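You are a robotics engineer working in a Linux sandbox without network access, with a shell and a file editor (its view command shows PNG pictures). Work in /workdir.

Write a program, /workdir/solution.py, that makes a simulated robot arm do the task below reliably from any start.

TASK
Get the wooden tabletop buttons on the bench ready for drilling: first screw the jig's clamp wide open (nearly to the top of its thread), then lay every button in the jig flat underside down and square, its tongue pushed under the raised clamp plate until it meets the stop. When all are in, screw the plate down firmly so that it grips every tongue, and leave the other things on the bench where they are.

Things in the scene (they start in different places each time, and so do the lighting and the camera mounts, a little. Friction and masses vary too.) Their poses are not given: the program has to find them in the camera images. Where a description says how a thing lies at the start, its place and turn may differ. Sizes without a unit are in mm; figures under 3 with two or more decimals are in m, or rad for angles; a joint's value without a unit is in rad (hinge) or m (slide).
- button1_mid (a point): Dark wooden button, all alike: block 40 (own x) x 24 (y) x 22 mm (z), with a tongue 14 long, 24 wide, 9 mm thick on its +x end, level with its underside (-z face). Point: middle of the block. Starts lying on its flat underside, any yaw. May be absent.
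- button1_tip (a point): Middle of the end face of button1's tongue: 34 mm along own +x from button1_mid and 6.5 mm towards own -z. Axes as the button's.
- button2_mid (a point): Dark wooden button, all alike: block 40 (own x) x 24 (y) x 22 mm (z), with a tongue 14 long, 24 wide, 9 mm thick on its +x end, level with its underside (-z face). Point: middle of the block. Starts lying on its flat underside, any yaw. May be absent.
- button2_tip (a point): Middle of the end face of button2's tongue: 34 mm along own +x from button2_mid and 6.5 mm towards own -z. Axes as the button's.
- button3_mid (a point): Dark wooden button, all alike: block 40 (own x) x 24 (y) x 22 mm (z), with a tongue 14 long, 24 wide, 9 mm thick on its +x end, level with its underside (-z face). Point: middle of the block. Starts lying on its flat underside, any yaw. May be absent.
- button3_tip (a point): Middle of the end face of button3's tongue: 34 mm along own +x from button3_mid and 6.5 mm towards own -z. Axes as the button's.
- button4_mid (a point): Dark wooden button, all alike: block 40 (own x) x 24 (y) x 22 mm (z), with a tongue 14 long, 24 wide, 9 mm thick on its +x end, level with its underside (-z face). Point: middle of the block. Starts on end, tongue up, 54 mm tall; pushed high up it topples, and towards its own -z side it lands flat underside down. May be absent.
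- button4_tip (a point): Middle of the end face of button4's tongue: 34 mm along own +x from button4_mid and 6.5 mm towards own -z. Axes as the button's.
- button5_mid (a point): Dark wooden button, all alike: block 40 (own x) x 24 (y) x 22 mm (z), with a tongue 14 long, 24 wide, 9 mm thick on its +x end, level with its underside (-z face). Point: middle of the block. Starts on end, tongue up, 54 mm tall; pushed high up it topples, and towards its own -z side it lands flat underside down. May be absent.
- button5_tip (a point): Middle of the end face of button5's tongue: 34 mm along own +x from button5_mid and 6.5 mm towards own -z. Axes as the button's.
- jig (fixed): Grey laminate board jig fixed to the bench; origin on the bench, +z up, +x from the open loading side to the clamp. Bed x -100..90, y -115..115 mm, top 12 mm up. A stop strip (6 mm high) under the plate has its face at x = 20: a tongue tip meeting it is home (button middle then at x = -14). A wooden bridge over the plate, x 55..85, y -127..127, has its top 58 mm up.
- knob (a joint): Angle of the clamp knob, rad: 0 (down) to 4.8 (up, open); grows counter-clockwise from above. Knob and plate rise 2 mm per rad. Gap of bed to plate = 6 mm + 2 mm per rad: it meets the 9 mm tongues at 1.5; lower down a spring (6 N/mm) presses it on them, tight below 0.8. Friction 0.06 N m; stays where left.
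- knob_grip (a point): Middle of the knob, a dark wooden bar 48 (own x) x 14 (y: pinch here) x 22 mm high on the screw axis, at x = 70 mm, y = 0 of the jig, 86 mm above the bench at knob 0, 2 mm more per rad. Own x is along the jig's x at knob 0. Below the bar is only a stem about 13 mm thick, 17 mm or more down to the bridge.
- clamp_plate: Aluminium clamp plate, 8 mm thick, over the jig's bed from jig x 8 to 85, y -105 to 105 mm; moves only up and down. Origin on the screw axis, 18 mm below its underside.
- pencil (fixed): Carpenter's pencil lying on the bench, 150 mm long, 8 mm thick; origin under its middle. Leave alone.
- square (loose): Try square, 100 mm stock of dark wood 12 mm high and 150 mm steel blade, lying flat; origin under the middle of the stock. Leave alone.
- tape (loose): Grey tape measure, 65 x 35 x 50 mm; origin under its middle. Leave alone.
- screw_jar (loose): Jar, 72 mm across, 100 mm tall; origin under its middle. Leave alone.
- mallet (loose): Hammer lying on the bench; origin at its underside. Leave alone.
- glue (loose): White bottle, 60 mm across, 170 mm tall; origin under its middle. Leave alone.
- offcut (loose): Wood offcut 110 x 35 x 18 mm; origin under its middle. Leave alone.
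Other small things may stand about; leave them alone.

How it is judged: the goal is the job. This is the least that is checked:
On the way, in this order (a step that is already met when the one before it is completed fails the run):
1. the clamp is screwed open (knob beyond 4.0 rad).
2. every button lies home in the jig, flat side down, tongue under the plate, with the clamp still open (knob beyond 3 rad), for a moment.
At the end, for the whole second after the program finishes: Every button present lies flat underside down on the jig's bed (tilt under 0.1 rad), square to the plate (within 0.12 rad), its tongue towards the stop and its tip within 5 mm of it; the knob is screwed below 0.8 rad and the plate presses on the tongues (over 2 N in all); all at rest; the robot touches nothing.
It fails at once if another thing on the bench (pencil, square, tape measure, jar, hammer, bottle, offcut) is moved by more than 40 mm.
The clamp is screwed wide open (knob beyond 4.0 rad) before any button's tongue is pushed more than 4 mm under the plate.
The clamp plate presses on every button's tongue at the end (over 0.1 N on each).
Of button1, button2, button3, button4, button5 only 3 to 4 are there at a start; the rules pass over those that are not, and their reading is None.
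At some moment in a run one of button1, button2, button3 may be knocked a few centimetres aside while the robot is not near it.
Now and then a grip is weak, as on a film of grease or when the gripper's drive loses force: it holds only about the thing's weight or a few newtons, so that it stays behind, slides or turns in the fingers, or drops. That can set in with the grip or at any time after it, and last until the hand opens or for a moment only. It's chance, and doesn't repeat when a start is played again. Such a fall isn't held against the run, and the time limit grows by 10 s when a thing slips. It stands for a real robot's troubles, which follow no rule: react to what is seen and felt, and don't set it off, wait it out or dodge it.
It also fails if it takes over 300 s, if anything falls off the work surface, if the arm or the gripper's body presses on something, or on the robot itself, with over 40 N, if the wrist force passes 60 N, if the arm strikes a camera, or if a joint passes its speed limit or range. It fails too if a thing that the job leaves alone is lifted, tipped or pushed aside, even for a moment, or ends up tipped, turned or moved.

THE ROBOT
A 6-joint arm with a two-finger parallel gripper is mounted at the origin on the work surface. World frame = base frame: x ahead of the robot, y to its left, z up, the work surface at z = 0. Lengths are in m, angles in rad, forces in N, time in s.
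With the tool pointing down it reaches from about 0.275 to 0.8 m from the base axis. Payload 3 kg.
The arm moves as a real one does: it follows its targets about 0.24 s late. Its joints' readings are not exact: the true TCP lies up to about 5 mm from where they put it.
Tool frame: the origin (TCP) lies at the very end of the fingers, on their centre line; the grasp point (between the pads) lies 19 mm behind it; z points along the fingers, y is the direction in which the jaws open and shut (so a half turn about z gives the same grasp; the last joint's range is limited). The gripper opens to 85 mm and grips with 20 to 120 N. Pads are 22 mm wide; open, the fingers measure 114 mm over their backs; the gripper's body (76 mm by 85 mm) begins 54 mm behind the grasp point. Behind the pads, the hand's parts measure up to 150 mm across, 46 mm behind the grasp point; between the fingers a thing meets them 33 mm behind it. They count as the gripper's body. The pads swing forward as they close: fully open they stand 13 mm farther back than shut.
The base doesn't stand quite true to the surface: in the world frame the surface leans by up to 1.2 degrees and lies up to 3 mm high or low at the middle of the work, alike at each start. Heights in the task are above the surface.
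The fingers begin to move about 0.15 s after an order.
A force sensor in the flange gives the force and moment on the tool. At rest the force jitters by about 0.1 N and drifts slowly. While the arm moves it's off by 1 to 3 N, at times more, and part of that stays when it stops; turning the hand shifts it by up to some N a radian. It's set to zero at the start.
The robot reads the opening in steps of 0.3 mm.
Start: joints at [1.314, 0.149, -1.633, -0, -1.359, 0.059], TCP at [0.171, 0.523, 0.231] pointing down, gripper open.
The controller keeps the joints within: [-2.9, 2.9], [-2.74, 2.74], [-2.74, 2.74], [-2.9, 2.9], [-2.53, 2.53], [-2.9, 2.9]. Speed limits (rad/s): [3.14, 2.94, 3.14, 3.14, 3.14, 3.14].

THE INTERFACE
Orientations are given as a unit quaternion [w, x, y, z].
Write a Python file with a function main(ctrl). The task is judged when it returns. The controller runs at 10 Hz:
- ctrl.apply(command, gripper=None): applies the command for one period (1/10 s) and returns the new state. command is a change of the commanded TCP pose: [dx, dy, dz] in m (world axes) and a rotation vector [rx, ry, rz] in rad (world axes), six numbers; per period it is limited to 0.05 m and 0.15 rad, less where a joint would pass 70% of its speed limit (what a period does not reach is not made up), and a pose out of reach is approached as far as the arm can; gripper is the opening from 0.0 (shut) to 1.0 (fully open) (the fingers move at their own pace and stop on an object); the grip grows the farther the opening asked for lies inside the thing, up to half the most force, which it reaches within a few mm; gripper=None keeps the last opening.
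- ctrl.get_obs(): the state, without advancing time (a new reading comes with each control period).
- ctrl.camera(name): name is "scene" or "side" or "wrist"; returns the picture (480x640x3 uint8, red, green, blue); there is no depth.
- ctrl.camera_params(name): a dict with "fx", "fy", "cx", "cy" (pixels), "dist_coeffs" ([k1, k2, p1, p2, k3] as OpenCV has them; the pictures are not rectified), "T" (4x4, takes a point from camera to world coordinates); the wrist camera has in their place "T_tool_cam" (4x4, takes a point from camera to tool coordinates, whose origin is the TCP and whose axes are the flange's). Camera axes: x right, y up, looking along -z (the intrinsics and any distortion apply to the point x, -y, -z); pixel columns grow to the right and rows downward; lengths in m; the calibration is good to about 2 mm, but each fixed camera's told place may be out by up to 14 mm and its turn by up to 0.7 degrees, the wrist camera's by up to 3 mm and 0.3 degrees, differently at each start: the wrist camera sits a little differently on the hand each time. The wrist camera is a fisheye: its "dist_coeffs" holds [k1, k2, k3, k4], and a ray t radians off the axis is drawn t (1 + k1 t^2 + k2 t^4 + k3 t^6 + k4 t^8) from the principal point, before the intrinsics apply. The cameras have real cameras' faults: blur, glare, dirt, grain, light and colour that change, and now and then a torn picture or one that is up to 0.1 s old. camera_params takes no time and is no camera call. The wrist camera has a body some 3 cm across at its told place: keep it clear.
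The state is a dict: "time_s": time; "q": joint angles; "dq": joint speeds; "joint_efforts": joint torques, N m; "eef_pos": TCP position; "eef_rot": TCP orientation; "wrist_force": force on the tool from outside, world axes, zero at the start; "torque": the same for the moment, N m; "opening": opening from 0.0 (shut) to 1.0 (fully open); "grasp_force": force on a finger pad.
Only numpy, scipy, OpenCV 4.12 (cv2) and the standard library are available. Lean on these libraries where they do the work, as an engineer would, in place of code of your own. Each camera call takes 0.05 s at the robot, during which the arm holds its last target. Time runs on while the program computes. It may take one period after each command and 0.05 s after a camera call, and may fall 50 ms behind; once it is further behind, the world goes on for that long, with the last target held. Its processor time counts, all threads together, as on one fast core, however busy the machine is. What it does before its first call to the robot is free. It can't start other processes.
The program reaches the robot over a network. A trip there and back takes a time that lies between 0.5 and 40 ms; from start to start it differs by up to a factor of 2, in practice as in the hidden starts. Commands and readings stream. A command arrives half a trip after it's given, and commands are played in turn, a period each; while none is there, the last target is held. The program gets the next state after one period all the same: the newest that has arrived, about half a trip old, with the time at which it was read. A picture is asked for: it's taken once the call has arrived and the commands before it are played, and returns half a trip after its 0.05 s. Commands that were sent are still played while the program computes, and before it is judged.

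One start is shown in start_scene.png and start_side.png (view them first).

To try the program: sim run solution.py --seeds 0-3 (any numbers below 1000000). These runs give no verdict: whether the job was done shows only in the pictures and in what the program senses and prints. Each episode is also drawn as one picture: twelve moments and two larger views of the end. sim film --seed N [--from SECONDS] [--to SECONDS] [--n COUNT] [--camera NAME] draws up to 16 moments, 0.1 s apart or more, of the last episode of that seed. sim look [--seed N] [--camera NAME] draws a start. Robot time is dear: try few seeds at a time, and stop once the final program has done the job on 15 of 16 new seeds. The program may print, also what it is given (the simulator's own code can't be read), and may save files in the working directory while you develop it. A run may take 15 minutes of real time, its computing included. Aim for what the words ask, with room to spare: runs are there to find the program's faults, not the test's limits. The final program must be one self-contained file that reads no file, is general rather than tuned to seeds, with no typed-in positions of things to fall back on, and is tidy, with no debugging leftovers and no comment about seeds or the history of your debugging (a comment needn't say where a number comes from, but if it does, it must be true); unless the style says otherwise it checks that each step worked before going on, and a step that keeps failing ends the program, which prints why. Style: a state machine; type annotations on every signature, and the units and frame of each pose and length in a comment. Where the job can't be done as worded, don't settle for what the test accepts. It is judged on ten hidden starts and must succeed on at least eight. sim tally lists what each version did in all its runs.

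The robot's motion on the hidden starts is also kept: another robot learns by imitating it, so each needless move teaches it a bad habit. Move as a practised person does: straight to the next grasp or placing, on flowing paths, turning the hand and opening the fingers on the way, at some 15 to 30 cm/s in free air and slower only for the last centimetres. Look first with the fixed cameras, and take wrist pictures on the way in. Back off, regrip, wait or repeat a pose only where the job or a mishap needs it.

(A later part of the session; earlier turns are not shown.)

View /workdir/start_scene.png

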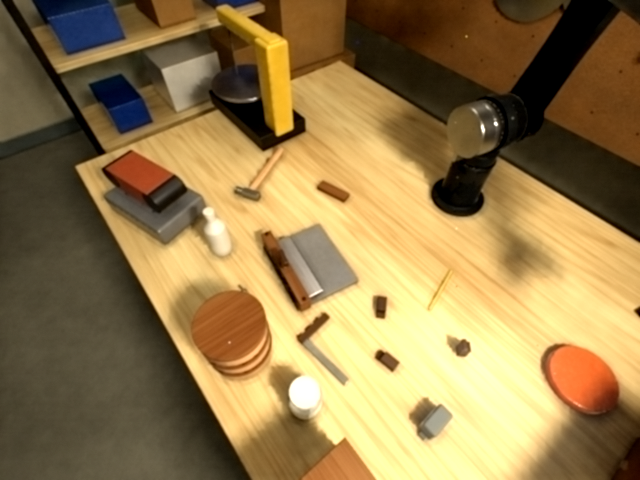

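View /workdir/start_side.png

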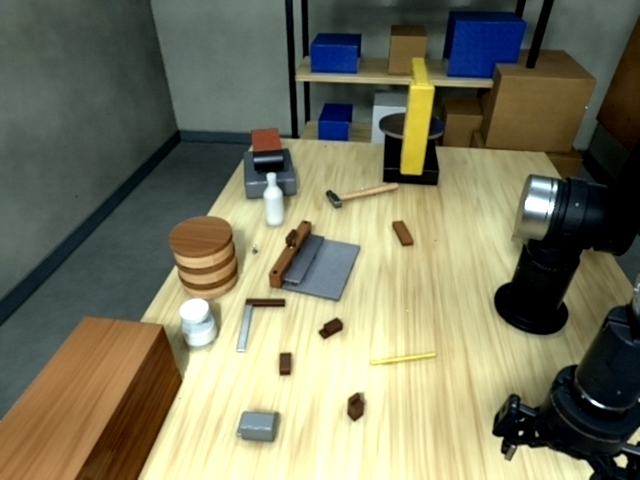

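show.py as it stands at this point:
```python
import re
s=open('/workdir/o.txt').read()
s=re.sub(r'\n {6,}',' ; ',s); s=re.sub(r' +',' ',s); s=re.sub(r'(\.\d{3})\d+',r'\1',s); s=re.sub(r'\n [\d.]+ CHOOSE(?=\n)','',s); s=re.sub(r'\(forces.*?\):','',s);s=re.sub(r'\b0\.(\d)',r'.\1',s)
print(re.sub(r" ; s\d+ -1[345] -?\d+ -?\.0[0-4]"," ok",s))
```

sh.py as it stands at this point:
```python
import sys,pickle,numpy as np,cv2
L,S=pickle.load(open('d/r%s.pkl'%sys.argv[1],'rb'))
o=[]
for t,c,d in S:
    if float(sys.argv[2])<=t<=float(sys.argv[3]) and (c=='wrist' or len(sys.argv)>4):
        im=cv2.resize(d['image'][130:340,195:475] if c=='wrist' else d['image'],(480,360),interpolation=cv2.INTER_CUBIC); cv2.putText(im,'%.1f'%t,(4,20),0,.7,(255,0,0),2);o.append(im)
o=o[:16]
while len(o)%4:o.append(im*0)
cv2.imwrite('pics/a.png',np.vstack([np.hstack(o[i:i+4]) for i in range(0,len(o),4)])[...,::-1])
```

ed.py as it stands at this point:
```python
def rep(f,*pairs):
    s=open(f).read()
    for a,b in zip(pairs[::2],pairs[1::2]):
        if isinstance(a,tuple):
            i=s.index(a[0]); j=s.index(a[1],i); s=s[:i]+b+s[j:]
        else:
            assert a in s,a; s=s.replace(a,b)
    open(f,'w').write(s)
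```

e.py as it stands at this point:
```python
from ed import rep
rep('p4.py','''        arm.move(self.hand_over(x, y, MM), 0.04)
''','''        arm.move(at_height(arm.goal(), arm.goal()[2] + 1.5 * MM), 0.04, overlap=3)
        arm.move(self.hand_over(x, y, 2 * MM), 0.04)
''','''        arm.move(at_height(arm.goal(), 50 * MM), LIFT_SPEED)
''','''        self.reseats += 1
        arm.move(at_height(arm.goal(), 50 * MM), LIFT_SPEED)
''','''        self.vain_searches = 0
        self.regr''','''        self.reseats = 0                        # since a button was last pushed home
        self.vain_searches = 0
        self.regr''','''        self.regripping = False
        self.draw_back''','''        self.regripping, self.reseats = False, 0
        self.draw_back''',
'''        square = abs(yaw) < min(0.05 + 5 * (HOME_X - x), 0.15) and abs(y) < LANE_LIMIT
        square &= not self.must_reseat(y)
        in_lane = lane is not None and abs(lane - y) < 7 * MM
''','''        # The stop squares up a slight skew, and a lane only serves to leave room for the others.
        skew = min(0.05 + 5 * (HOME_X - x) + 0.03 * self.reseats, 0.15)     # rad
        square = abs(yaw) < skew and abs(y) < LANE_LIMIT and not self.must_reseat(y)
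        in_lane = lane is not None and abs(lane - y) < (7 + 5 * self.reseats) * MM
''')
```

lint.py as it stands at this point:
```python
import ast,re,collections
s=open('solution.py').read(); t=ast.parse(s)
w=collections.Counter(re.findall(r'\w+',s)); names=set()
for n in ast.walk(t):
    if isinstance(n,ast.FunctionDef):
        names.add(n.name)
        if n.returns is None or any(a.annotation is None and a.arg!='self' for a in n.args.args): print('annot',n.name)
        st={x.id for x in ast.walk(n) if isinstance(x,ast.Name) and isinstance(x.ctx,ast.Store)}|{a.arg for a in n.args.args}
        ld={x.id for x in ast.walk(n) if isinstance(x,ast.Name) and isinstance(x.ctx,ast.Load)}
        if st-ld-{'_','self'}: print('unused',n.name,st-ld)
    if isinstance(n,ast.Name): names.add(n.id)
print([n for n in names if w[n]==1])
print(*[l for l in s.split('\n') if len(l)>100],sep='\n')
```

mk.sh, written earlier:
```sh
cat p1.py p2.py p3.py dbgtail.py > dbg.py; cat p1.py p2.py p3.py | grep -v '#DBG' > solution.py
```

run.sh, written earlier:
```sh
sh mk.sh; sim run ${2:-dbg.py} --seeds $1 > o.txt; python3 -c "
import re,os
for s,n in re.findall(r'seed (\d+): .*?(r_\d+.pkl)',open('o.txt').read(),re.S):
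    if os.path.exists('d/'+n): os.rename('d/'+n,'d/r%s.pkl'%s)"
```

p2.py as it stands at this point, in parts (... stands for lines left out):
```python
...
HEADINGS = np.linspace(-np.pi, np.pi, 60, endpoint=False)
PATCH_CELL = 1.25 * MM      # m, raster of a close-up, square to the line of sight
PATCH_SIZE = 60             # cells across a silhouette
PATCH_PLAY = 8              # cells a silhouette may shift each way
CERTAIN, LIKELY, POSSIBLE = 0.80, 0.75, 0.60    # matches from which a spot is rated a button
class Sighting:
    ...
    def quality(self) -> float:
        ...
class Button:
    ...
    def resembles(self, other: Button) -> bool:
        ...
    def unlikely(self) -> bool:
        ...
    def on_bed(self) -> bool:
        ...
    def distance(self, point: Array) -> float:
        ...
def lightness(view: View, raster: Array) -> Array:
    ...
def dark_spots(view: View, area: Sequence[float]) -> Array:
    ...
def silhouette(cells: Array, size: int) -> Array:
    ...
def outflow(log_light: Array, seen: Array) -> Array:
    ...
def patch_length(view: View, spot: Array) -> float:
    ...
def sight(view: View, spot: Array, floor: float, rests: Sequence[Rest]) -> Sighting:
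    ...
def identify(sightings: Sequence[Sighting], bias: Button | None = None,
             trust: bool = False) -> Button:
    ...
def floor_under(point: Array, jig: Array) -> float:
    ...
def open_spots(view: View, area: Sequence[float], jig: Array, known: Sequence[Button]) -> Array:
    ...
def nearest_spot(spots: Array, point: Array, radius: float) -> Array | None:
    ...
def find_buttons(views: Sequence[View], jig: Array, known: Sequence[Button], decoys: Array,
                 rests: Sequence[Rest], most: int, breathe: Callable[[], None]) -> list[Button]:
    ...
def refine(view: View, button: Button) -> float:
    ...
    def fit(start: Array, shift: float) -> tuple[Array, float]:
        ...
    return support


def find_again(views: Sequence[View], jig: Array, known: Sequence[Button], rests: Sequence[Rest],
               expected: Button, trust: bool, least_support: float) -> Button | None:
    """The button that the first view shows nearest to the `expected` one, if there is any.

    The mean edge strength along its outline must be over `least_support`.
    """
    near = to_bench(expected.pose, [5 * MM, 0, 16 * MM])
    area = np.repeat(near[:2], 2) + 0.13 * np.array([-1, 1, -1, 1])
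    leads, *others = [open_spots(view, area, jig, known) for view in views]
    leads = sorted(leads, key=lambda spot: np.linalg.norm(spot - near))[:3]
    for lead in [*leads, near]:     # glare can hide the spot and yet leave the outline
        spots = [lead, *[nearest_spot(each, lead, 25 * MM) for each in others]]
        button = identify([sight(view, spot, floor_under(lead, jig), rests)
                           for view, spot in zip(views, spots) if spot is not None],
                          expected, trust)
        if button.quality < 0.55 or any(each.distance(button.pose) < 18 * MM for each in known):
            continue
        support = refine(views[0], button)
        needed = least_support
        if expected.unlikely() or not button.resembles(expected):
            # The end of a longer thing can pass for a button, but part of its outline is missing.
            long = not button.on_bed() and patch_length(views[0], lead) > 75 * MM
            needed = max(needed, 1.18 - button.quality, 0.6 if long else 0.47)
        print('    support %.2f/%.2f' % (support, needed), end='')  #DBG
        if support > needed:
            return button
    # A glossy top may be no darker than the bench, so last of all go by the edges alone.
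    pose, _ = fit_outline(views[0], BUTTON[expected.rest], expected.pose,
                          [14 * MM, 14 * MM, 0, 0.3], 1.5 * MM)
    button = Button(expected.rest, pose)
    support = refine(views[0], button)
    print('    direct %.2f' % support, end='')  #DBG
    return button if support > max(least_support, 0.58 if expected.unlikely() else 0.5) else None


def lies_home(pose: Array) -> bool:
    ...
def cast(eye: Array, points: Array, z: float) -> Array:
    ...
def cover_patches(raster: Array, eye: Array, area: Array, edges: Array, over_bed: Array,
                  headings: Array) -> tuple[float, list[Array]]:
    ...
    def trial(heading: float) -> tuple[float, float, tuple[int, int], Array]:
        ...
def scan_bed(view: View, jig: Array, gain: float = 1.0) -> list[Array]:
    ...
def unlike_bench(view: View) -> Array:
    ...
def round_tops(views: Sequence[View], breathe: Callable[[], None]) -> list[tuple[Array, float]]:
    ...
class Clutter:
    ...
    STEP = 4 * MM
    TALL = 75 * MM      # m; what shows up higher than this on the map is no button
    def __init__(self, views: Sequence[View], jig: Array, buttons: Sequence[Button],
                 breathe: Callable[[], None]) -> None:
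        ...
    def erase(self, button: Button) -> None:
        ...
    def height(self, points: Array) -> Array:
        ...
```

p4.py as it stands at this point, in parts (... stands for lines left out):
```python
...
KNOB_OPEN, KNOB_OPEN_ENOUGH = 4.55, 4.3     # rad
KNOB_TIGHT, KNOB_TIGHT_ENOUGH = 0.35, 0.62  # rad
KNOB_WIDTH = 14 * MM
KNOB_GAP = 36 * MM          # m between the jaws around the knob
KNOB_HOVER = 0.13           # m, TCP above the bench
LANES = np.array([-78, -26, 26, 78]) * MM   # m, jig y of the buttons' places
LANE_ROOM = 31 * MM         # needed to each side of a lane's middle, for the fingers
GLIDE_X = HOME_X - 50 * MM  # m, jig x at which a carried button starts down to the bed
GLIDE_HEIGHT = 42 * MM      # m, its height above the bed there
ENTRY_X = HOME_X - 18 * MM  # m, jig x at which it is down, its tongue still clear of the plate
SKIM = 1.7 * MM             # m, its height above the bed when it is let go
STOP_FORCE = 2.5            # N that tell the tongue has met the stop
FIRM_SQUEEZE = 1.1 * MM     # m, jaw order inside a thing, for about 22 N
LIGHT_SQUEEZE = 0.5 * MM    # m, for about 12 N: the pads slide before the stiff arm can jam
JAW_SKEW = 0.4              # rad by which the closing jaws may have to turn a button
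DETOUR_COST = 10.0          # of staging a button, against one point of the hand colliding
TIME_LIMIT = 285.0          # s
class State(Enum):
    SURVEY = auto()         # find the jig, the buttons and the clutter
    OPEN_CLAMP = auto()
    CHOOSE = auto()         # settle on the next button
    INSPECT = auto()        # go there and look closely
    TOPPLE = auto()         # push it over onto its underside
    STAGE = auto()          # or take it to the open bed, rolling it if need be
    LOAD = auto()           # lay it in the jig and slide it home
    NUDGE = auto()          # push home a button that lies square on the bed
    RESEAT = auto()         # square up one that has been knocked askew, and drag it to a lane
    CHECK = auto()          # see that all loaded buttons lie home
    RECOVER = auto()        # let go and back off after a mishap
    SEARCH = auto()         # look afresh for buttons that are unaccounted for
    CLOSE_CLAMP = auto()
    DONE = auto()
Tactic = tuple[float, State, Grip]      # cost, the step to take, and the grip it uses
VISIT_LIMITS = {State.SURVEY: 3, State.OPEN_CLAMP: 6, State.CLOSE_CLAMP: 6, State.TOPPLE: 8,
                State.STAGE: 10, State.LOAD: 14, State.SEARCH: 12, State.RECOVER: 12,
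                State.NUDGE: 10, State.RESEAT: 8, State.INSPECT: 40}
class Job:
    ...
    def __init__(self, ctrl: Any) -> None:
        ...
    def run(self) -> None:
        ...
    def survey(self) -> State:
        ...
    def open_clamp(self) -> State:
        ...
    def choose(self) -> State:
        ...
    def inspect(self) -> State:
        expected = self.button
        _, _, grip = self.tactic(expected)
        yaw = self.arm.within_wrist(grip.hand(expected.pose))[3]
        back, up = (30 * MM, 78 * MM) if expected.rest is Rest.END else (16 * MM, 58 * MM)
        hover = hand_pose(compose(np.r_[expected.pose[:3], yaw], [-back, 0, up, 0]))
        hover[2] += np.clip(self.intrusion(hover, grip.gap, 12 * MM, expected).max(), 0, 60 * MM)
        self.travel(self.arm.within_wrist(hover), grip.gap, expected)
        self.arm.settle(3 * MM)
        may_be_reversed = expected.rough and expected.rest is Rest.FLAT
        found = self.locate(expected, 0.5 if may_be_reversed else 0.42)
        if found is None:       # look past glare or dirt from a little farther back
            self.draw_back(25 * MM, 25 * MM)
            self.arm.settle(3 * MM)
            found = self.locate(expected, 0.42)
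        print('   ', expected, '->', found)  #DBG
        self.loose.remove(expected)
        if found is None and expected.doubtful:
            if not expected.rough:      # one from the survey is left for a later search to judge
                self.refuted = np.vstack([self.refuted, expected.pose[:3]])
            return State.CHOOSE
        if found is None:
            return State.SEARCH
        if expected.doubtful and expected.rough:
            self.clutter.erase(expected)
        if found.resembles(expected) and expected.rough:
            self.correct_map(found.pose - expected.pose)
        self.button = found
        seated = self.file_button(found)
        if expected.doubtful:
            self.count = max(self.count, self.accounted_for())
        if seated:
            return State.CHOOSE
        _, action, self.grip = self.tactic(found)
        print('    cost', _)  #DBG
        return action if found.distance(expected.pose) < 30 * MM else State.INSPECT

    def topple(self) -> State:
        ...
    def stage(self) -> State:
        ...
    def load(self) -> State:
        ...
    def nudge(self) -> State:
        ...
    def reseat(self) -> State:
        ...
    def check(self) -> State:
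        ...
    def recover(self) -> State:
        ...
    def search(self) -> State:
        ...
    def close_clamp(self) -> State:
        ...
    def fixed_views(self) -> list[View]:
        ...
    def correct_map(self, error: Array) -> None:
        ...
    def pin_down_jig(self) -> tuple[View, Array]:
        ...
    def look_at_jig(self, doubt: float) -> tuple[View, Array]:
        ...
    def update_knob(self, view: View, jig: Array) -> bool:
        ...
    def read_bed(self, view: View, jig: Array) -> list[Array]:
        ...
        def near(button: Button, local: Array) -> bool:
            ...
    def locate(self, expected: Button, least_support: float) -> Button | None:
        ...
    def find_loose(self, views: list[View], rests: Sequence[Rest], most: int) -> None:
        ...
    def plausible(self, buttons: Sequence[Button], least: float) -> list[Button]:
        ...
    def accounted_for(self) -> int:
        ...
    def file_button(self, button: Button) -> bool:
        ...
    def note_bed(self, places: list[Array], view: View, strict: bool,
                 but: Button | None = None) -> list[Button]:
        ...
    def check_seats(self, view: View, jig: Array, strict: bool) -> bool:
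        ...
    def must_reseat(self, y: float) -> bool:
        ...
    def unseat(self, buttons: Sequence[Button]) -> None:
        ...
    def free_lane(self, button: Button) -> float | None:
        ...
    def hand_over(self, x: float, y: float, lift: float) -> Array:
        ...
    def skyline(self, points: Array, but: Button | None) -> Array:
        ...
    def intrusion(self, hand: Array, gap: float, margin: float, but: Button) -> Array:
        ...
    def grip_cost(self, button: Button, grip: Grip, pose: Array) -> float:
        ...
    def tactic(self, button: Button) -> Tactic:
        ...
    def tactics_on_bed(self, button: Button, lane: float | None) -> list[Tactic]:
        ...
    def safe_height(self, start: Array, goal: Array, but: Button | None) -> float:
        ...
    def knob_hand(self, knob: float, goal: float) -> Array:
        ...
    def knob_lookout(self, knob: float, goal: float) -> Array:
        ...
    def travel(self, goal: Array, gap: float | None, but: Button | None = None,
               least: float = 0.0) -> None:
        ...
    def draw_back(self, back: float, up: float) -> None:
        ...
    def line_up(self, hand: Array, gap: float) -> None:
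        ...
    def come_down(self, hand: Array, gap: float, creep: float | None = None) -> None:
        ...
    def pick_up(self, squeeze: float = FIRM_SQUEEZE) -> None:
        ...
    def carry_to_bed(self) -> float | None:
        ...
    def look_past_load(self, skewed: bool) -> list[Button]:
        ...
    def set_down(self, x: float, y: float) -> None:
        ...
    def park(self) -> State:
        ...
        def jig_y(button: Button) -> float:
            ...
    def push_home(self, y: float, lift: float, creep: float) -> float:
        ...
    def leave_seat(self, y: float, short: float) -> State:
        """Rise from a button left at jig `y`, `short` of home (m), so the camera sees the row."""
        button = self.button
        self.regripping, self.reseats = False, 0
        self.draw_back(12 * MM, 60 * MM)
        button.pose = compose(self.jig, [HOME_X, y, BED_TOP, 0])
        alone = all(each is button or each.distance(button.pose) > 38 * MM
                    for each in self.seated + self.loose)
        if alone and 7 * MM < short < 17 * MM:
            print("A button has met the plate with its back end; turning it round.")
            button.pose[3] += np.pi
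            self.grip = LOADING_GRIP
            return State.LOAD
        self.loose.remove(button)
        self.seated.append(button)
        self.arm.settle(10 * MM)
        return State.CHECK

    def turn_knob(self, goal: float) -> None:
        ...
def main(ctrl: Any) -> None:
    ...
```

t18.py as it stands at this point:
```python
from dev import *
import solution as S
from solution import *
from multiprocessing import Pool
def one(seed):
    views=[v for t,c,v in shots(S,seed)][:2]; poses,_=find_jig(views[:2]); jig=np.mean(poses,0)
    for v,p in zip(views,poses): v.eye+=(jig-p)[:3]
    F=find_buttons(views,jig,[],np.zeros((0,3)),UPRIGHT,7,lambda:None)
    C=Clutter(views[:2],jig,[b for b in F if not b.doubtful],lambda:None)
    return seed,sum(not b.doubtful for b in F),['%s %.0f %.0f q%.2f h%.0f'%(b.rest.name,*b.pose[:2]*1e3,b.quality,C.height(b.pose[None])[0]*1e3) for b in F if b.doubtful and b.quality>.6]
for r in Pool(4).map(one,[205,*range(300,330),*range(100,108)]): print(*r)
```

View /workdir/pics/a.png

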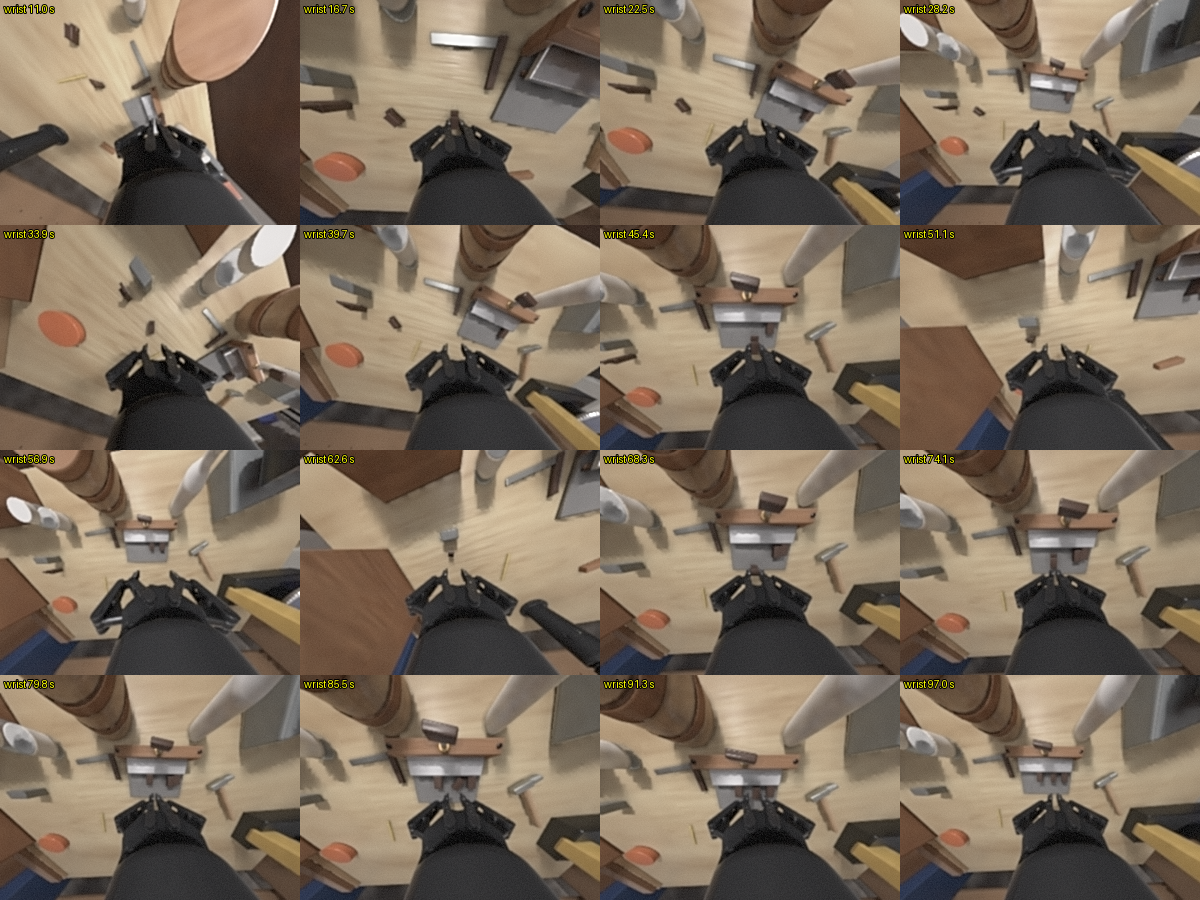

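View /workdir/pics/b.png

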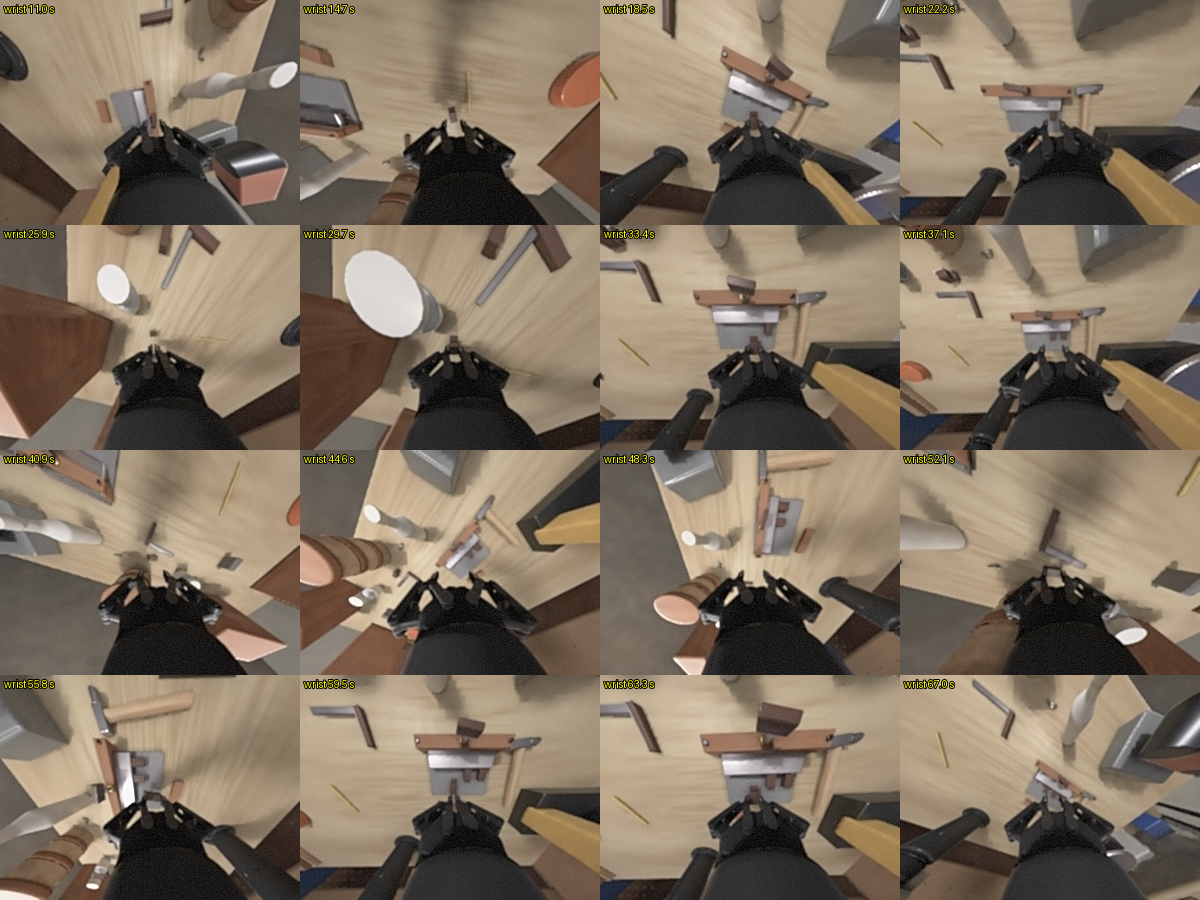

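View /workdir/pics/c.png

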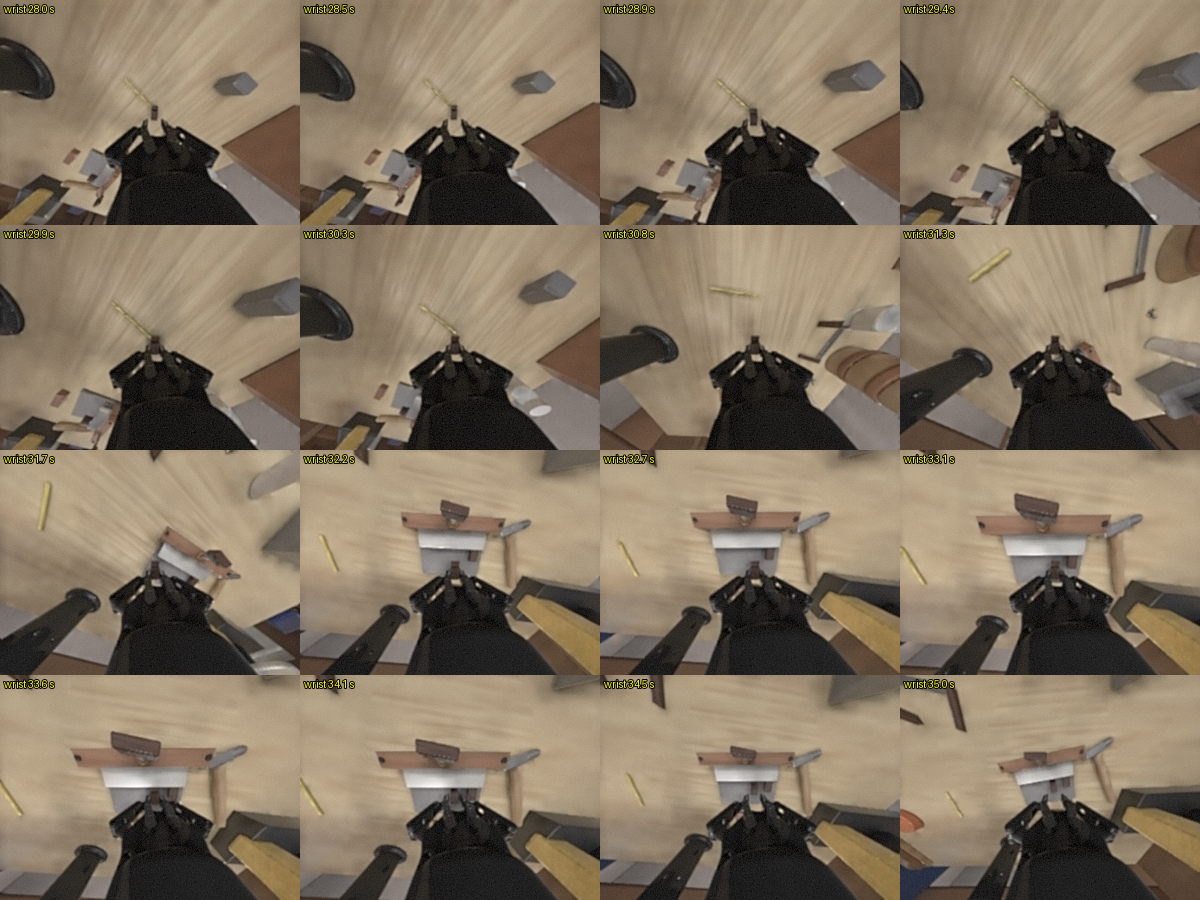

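```bash
cd /workdir && cp solution.py v600.py; (cat dbg.py; echo "TIME_LIMIT=56") > i5.py; sh run.sh 604,609 i5.py; python3 show.py; python3 sh.py 604 24 56; cp pics/a.png pics/b.png; python3 sh.py 609 38 53
```

View /workdir/pics/b.png

View /workdir/pics/a.png

```text
seed 604: ran (62.19 s, 5.21 s of it while the program computed)
 peaks  {'wrist_N': 28.95, 'joint_speed': .42}
 printed:
 r_883849.pkl
 .0 SURVEY ; | [ .615 -.134 -0. -.099] | 1.588 | [-.000 .000 -.001] | END 483 101 .10 q0.81 | FLAT 498 281 .73 q0.81 | END 526 426 -.31 q0.79 | FLAT 273 -269 1.88 q0.48 | FLAT 360 -501 .52 q0.42 ; jig [ .619 -.141 .000 -.118] .62 ; knob 1.57 1.59 .6
 4.4 OPEN_CLAMP ; grip 13.7 11 ; knob 4.55 4.53 .72
 10.3 INSPECT ; direct .56 END 487 94 .10 q0.81 -> END 489 98 .10 q0.00 ; cost .0
 12.6 TOPPLE
 13.8 INSPECT ; support .67/.42 FLAT 520 101 .10 q0.00 -> FLAT 519 100 .10 q0.71 ; cost .0
 14.6 LOAD ; grip 23.4 22 ; short -.6
 20.9 CHECK ok
 21.0 INSPECT ; direct .47 surprise None ; direct .47 direct .42 surprise None ; direct .42 FLAT 504 278 .73 q0.81 -> None
 25.0 SEARCH ; | END 531 421 -.21 q0.76 | FLAT 362 -464 2.09 q0.35 | FLAT 153 -571 .94 q0.19
 25.3 SEARCH ; | FLAT 509 272 .73 q0.82 | END 531 421 -.21 q0.79 | FLAT 265 -229 -1.26 q0.45 | LEFT 583 -398 1.99 q0.33 ok
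 29.5 INSPECT ; direct .50 FLAT 509 272 .73 q0.82 -> FLAT 507 281 .72 q0.00 ; cost .0
 32.1 LOAD ; grip 23.4 22 ok ; short -2.1
 39.7 CHECK ok ok
 39.7 INSPECT ; direct .45 surprise None ; direct .45 direct .49 surprise None ; support .48/.60 direct .49 END 531 421 -.21 q0.79 -> None
 44.5 SEARCH ; | FLAT 262 555 1.47 q0.36 | BACK 532 -389 1.26 q0.36 | FLAT 332 -345 -.10 q0.28 | FLAT 198 -605 -.10 q0.27
 45.0 SEARCH ; | END 536 415 -.31 q0.77 | FLAT 264 -232 -1.26 q0.44 | RIGHT 579 -388 -.94 q0.33 | FLAT 189 562 -1.57 q0.28 ok ok ok
 49.4 INSPECT ; direct .47 surprise None ; support .41/.63 direct .47 direct .54 END 536 415 -.31 q0.77 -> END 533 425 -.31 q0.00 ; cost 10.007
 53.9 STAGE ; grip 23.4 25 ok ok
 Stopped: out of time at step INSPECT.
seed 609: ran (58.3 s, 3.58 s of it while the program computed)
 peaks  {'wrist_N': 25.76, 'joint_speed': .56}
 printed:
 r_881705.pkl
 .0 SURVEY ; | [ .46 -.326 -0. -.022 ] | .814 | [ .001 .002 -.000] | FLAT 422 162 -2.72 q0.88 | END 609 291 -1.15 q0.87 | FLAT 687 29 -1.36 q0.65 | FLAT 643 -286 -2.09 q0.52 | FLAT 542 -561 -1.47 q0.49 ; jig [ .459 -.325 .000 -.018] .65 ; knob 1.57 .58 .62
 4.8 OPEN_CLAMP ; grip 13.7 11 ; knob 4.54 4.53 .67
 11.3 INSPECT ; support .68/.50 FLAT 421 163 -2.72 q0.88 -> FLAT 424 168 -2.76 q0.73 ; cost .0
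 14.3 LOAD ; grip 23.4 23 ; inhand [ 0. .000 -0. -.006] .66 ; short -.2
 22.4 CHECK ok
 22.4 INSPECT ; support .68/.42 END 611 297 -1.15 q0.87 -> END 610 288 -1.06 q0.79 ; cost .0
 26.3 TOPPLE
 27.5 INSPECT ; support .66/.42 FLAT 625 261 -1.06 q0.79 -> FLAT 628 261 -1.00 q0.70 ; cost .0
 28.2 LOAD ; grip 23.4 22 ok ; short .1
 36.4 CHECK ok ok
 36.4 INSPECT ; direct .53 surprise None ; support .53/.60 direct .53 support .55/.61 support .39/.62 support .55/.60 direct .55 surprise None ; support .55/.60 support .38/.61 support .55/.60 direct .55 FLAT 689 27 -1.36 q0.65 -> None
 41.6 SEARCH ; | FLAT 690 35 -1.36 q0.52 | LEFT 525 -207 2.83 q0.51 | FLAT 229 -359 -.84 q0.32 | FLAT 154 -385 .10 q0.29
 42.2 SEARCH ; | FLAT 688 29 -1.36 q0.75 | BACK 524 -207 2.93 q0.49 | FLAT 566 -20 -.10 q0.42 | FLAT 308 540 -1.57 q0.30 ok ok
 46.6 INSPECT ; direct .53 FLAT 688 29 -1.36 q0.75 -> FLAT 690 35 -1.40 q0.00 ; cost 15.055
 49.8 STAGE ; grip 39.8 44 ok ok
 Stopped: out of time at step INSPECT.
seed 604 drawn, picture: /workdir/pics/film_145_604.png
seed 609 drawn, picture: /workdir/pics/film_145_609.png
2 run
```

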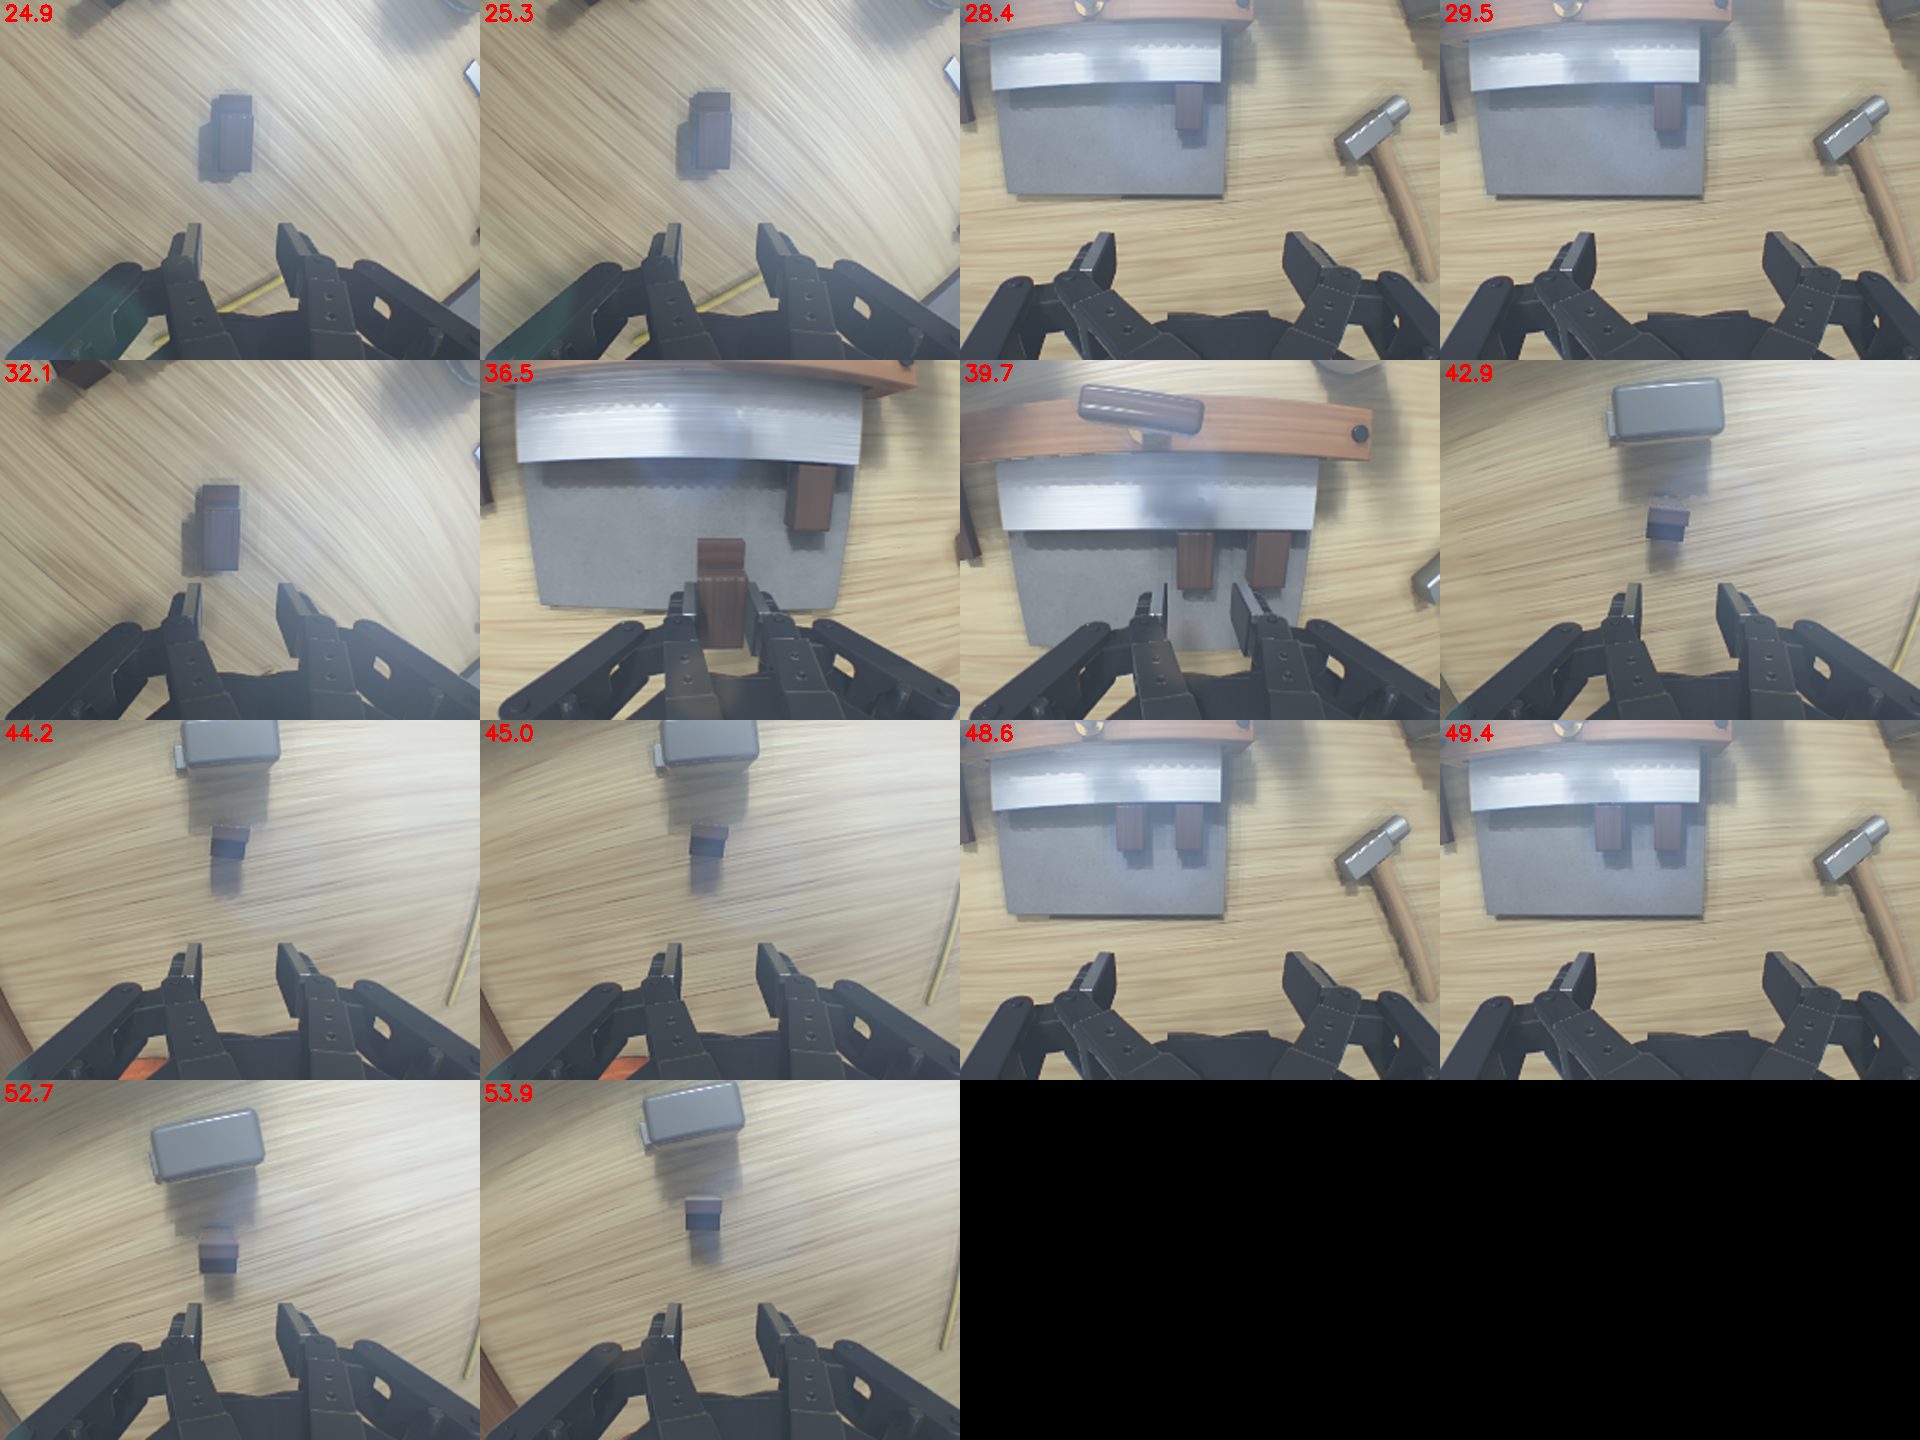

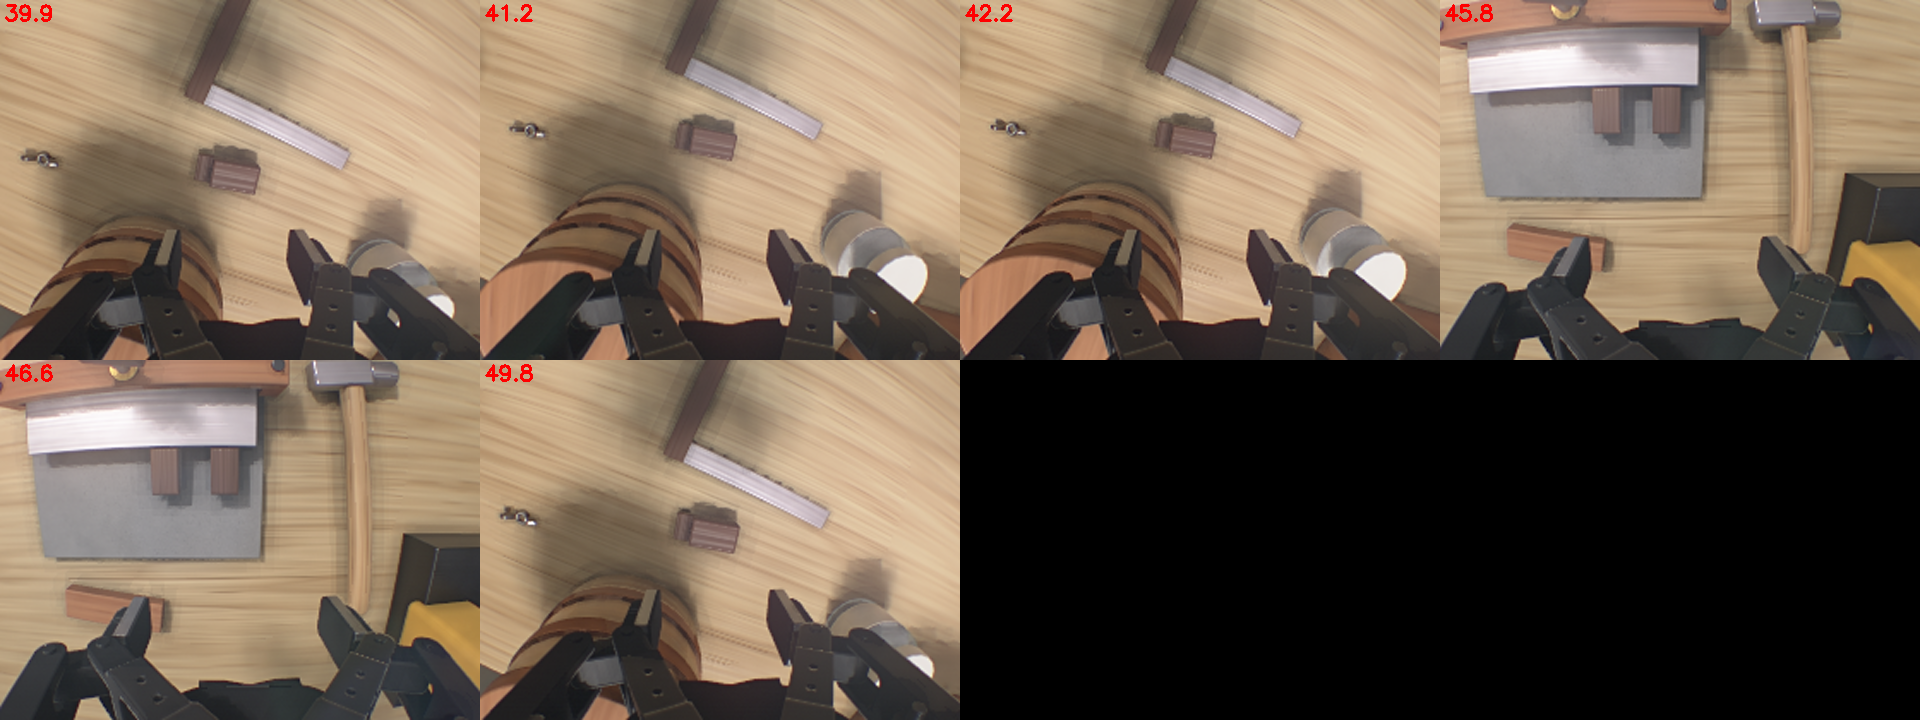

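```bash
cd /workdir && cat > e.py <<'E'
from ed import rep
rep('p2.py','        needed = least_support\n','        needed = 0.42\n','needed = max(needed, 1.18','needed = max(1.18',
'support > max(least_support, 0.58 if expected.unlikely() else 0.5) else','support > least_support else',
'The mean edge strength along its outline must be over `least_support`.','If only its edges show it, their mean strength must be over `least_support`.')
rep('p4.py',('''        may_be_reversed =''','''        if found is None:       # look'''),
'''        least_supports = (0.45, 0.39)
        if expected.unlikely():
            spare = len(self.loose + self.seated) > self.count
            least_supports = (0.56, 0.54) if spare else (0.51, 0.49)
        found = self.locate(expected, least_supports[0])
''','self.locate(expected, 0.42)','self.locate(expected, least_supports[1])',
'''            print("A button has met the plate''','''            if self.grip is not NUDGE_GRIP:     # it may only have been held tilted
                button.pose = compose(button.pose, [-short, 0, 0, 0])
                self.grip = NUDGE_GRIP
                return State.NUDGE
            print("A button has met the plate''')
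E
python3 e.py; sh mk.sh; python3 lint.py; sed -i 's/\[205,\*range(300,330),\*range(100,108)\]/[408,609,501,604]/' t18.py; python3 t18.py; sh run.sh 601,604; python3 show.py; python3 t18.py >/dev/null; sed -i 's/408,609,501,604/601/' t18.py; python3 t18.py
```

```text
unused find_buttons {'match'}
['recover', 'property', 'getattr', 'set', 'main', 'stage', 'open_clamp', 'nudge', 'reseat', 'choose', 'close_clamp', 'inspect', 'topple']

408 3 ['FLAT 708 89 q0.63 h50']
609 2 ['FLAT 687 31 q0.65 h0']
501 4 ['FLAT 523 443 q0.61 h20']
604 2 ['END 526 426 q0.79 h20']
seed 601: ran (70.16 s, 2.57 s of it while the program computed)
 peaks  {'wrist_N': 31.2, 'joint_speed': .55}
 printed:
 r_885463.pkl
 .0 SURVEY ; | [ .429 -.252 -0. .124 ] | 1.552 | [-.000 -0. .000] | FLAT 654 136 1.88 q0.82 | END 428 188 2.20 q0.78 | FLAT 513 147 -.31 q0.78 | FLAT 519 456 -2.72 q0.71 | END 265 -226 -1.05 q0.59 ; jig [ .431 -.263 .000 .119] .71 ; knob 1.57 1.44 .67
 4.5 OPEN_CLAMP ; grip 13.7 13 ; knob 4.55 4.56 .72
 10.6 INSPECT ; support .60/.62 direct .31 surprise None ; support .60/.62 support .31/.62 direct .31 support .58/.52 surprise FLAT 491 95 -.07 q0.66 ; support .58/.52 FLAT 515 136 -.31 q0.78 -> FLAT 491 95 -.07 q0.66 ; cost .0
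 14.8 INSPECT ; support .65/.42 FLAT 491 95 -.07 q0.66 -> FLAT 492 96 -.09 q0.77 ; cost .0
 16.3 LOAD ; grip 23.4 22 ; short -.9
 23.2 CHECK ok
 23.3 INSPECT ; support .53/.42 END 430 177 2.20 q0.78 -> END 433 183 2.34 q0.66 ; cost .0
 26.1 TOPPLE
 27.2 INSPECT ; support .69/.42 FLAT 412 205 2.34 q0.66 -> FLAT 419 200 2.27 q0.83 ; cost .0
 28.0 LOAD ; grip 23.4 24 ok ; short 13.3
 34.5 NUDGE ; short -.5
 38.9 CHECK ok ok
 38.9 INSPECT ; support .53/.47 surprise END 655 146 -1.49 q0.73 ; support .53/.47 FLAT 659 131 1.88 q0.82 -> END 655 146 -1.49 q0.73 ; cost 1.0
 42.0 TOPPLE
 45.0 INSPECT ; support .69/.42 FLAT 657 115 -1.49 q0.73 -> FLAT 656 117 -1.50 q0.82 ; cost 1.0
 46.3 LOAD ; grip 23.4 22 ok ok ; short 1.2
 53.5 CHECK ok ok ok
 53.5 INSPECT ; direct .39 surprise None ; direct .39 direct .30 surprise None ; direct .30 FLAT 525 450 -2.72 q0.71 -> None
 58.8 CHOOSE ; | END 560 431 -.73 q0.45 | FLAT 359 76 -2.09 q0.30 | FLAT 143 -335 .84 q0.18
 59.7 CLOSE_CLAMP ; grip 13.7 12 ; knob .37 .39 .7 ok ok ok
 Done: all buttons lie home and the clamp is tight.
seed 604: ran (66.58 s, 4.05 s of it while the program computed)
 peaks  {'wrist_N': 29.74, 'joint_speed': .42}
 printed:
 r_883849.pkl
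 .0 SURVEY ; | [ .615 -.134 -0. -.099] | 1.588 | [-.000 .000 -.001] | END 483 101 .10 q0.81 | FLAT 498 281 .73 q0.81 | END 526 426 -.31 q0.79 | FLAT 273 -269 1.88 q0.48 | FLAT 360 -501 .52 q0.42 ; jig [ .619 -.141 .000 -.118] .62 ; knob 1.57 1.59 .6
 4.5 OPEN_CLAMP ; grip 13.7 11 ; knob 4.55 4.53 .72
 10.3 INSPECT ; direct .59 END 487 94 .10 q0.81 -> END 489 98 .10 q0.00 ; cost .0
 12.7 TOPPLE
 13.9 INSPECT ; support .67/.42 FLAT 520 100 .10 q0.00 -> FLAT 519 100 .10 q0.72 ; cost .0
 14.7 LOAD ; grip 23.4 22 ; short -.7
 21.0 CHECK ok
 21.1 INSPECT ; direct .47 FLAT 505 278 .73 q0.81 -> FLAT 507 281 .72 q0.00 ; cost .0
 23.8 LOAD ; grip 23.4 22 ok ; short -1.3
 31.1 CHECK ok ok
 31.1 INSPECT ; direct .58 END 535 426 -.31 q0.79 -> END 535 425 -.31 q0.00 ; cost 10.000
 34.3 STAGE ; grip 23.4 26 ok ok
 41.2 INSPECT ; direct .44 surprise None ; support .22/.49 direct .44 support .39/.42 direct .39 surprise None ; support .39/.42 direct .39 END 544 -106 -.12 q0.00 -> None
 43.5 SEARCH ; | FLAT 544 -118 -1.47 q0.59 | FLAT 406 -480 -2.30 q0.39 | FLAT 453 -459 .52 q0.33 ; jig .45 ; jig .46 ; jig .46 ; s40 -11 -79 -.05 ok ; s34 -14 -27 -.05
 44.8 SEARCH ; | END 542 -108 -.10 q0.78 | BACK 600 389 1.78 q0.57 | FLAT 265 -231 -1.26 q0.44 | FLAT 241 486 .00 q0.28 ; jig .51 ok ok ok ; s36 -98 17 .81
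 46.9 INSPECT ; direct .37 surprise None ; support .37/.42 direct .37 support .42/.42 END 542 -108 -.10 q0.78 -> END 542 -106 -.09 q0.57 ; cost .0
 49.6 TOPPLE
 51.3 INSPECT ok ok ; s55 -51 26 -.00 ; FLAT 573 -109 -.09 q0.57 -> FLAT 572 -109 -.12 q0.00 ; cost .0
 52.1 NUDGE ; short -.2
 56.8 CHECK ok ok ok
 56.9 CHOOSE ; | FLAT 320 -120 -2.93 q0.36 | FLAT 432 -110 -.42 q0.24
 58.0 CLOSE_CLAMP ; grip 13.7 11 ; knob .37 .35 .69 ok ok ok
 Done: all buttons lie home and the clamp is tight.
seed 601 drawn, picture: /workdir/pics/film_147_601.png
seed 604 drawn, picture: /workdir/pics/film_147_604.png
2 run

601 1 ['END 428 188 q0.78 h0', 'FLAT 513 147 q0.78 h10', 'FLAT 519 456 q0.71 h70']
```

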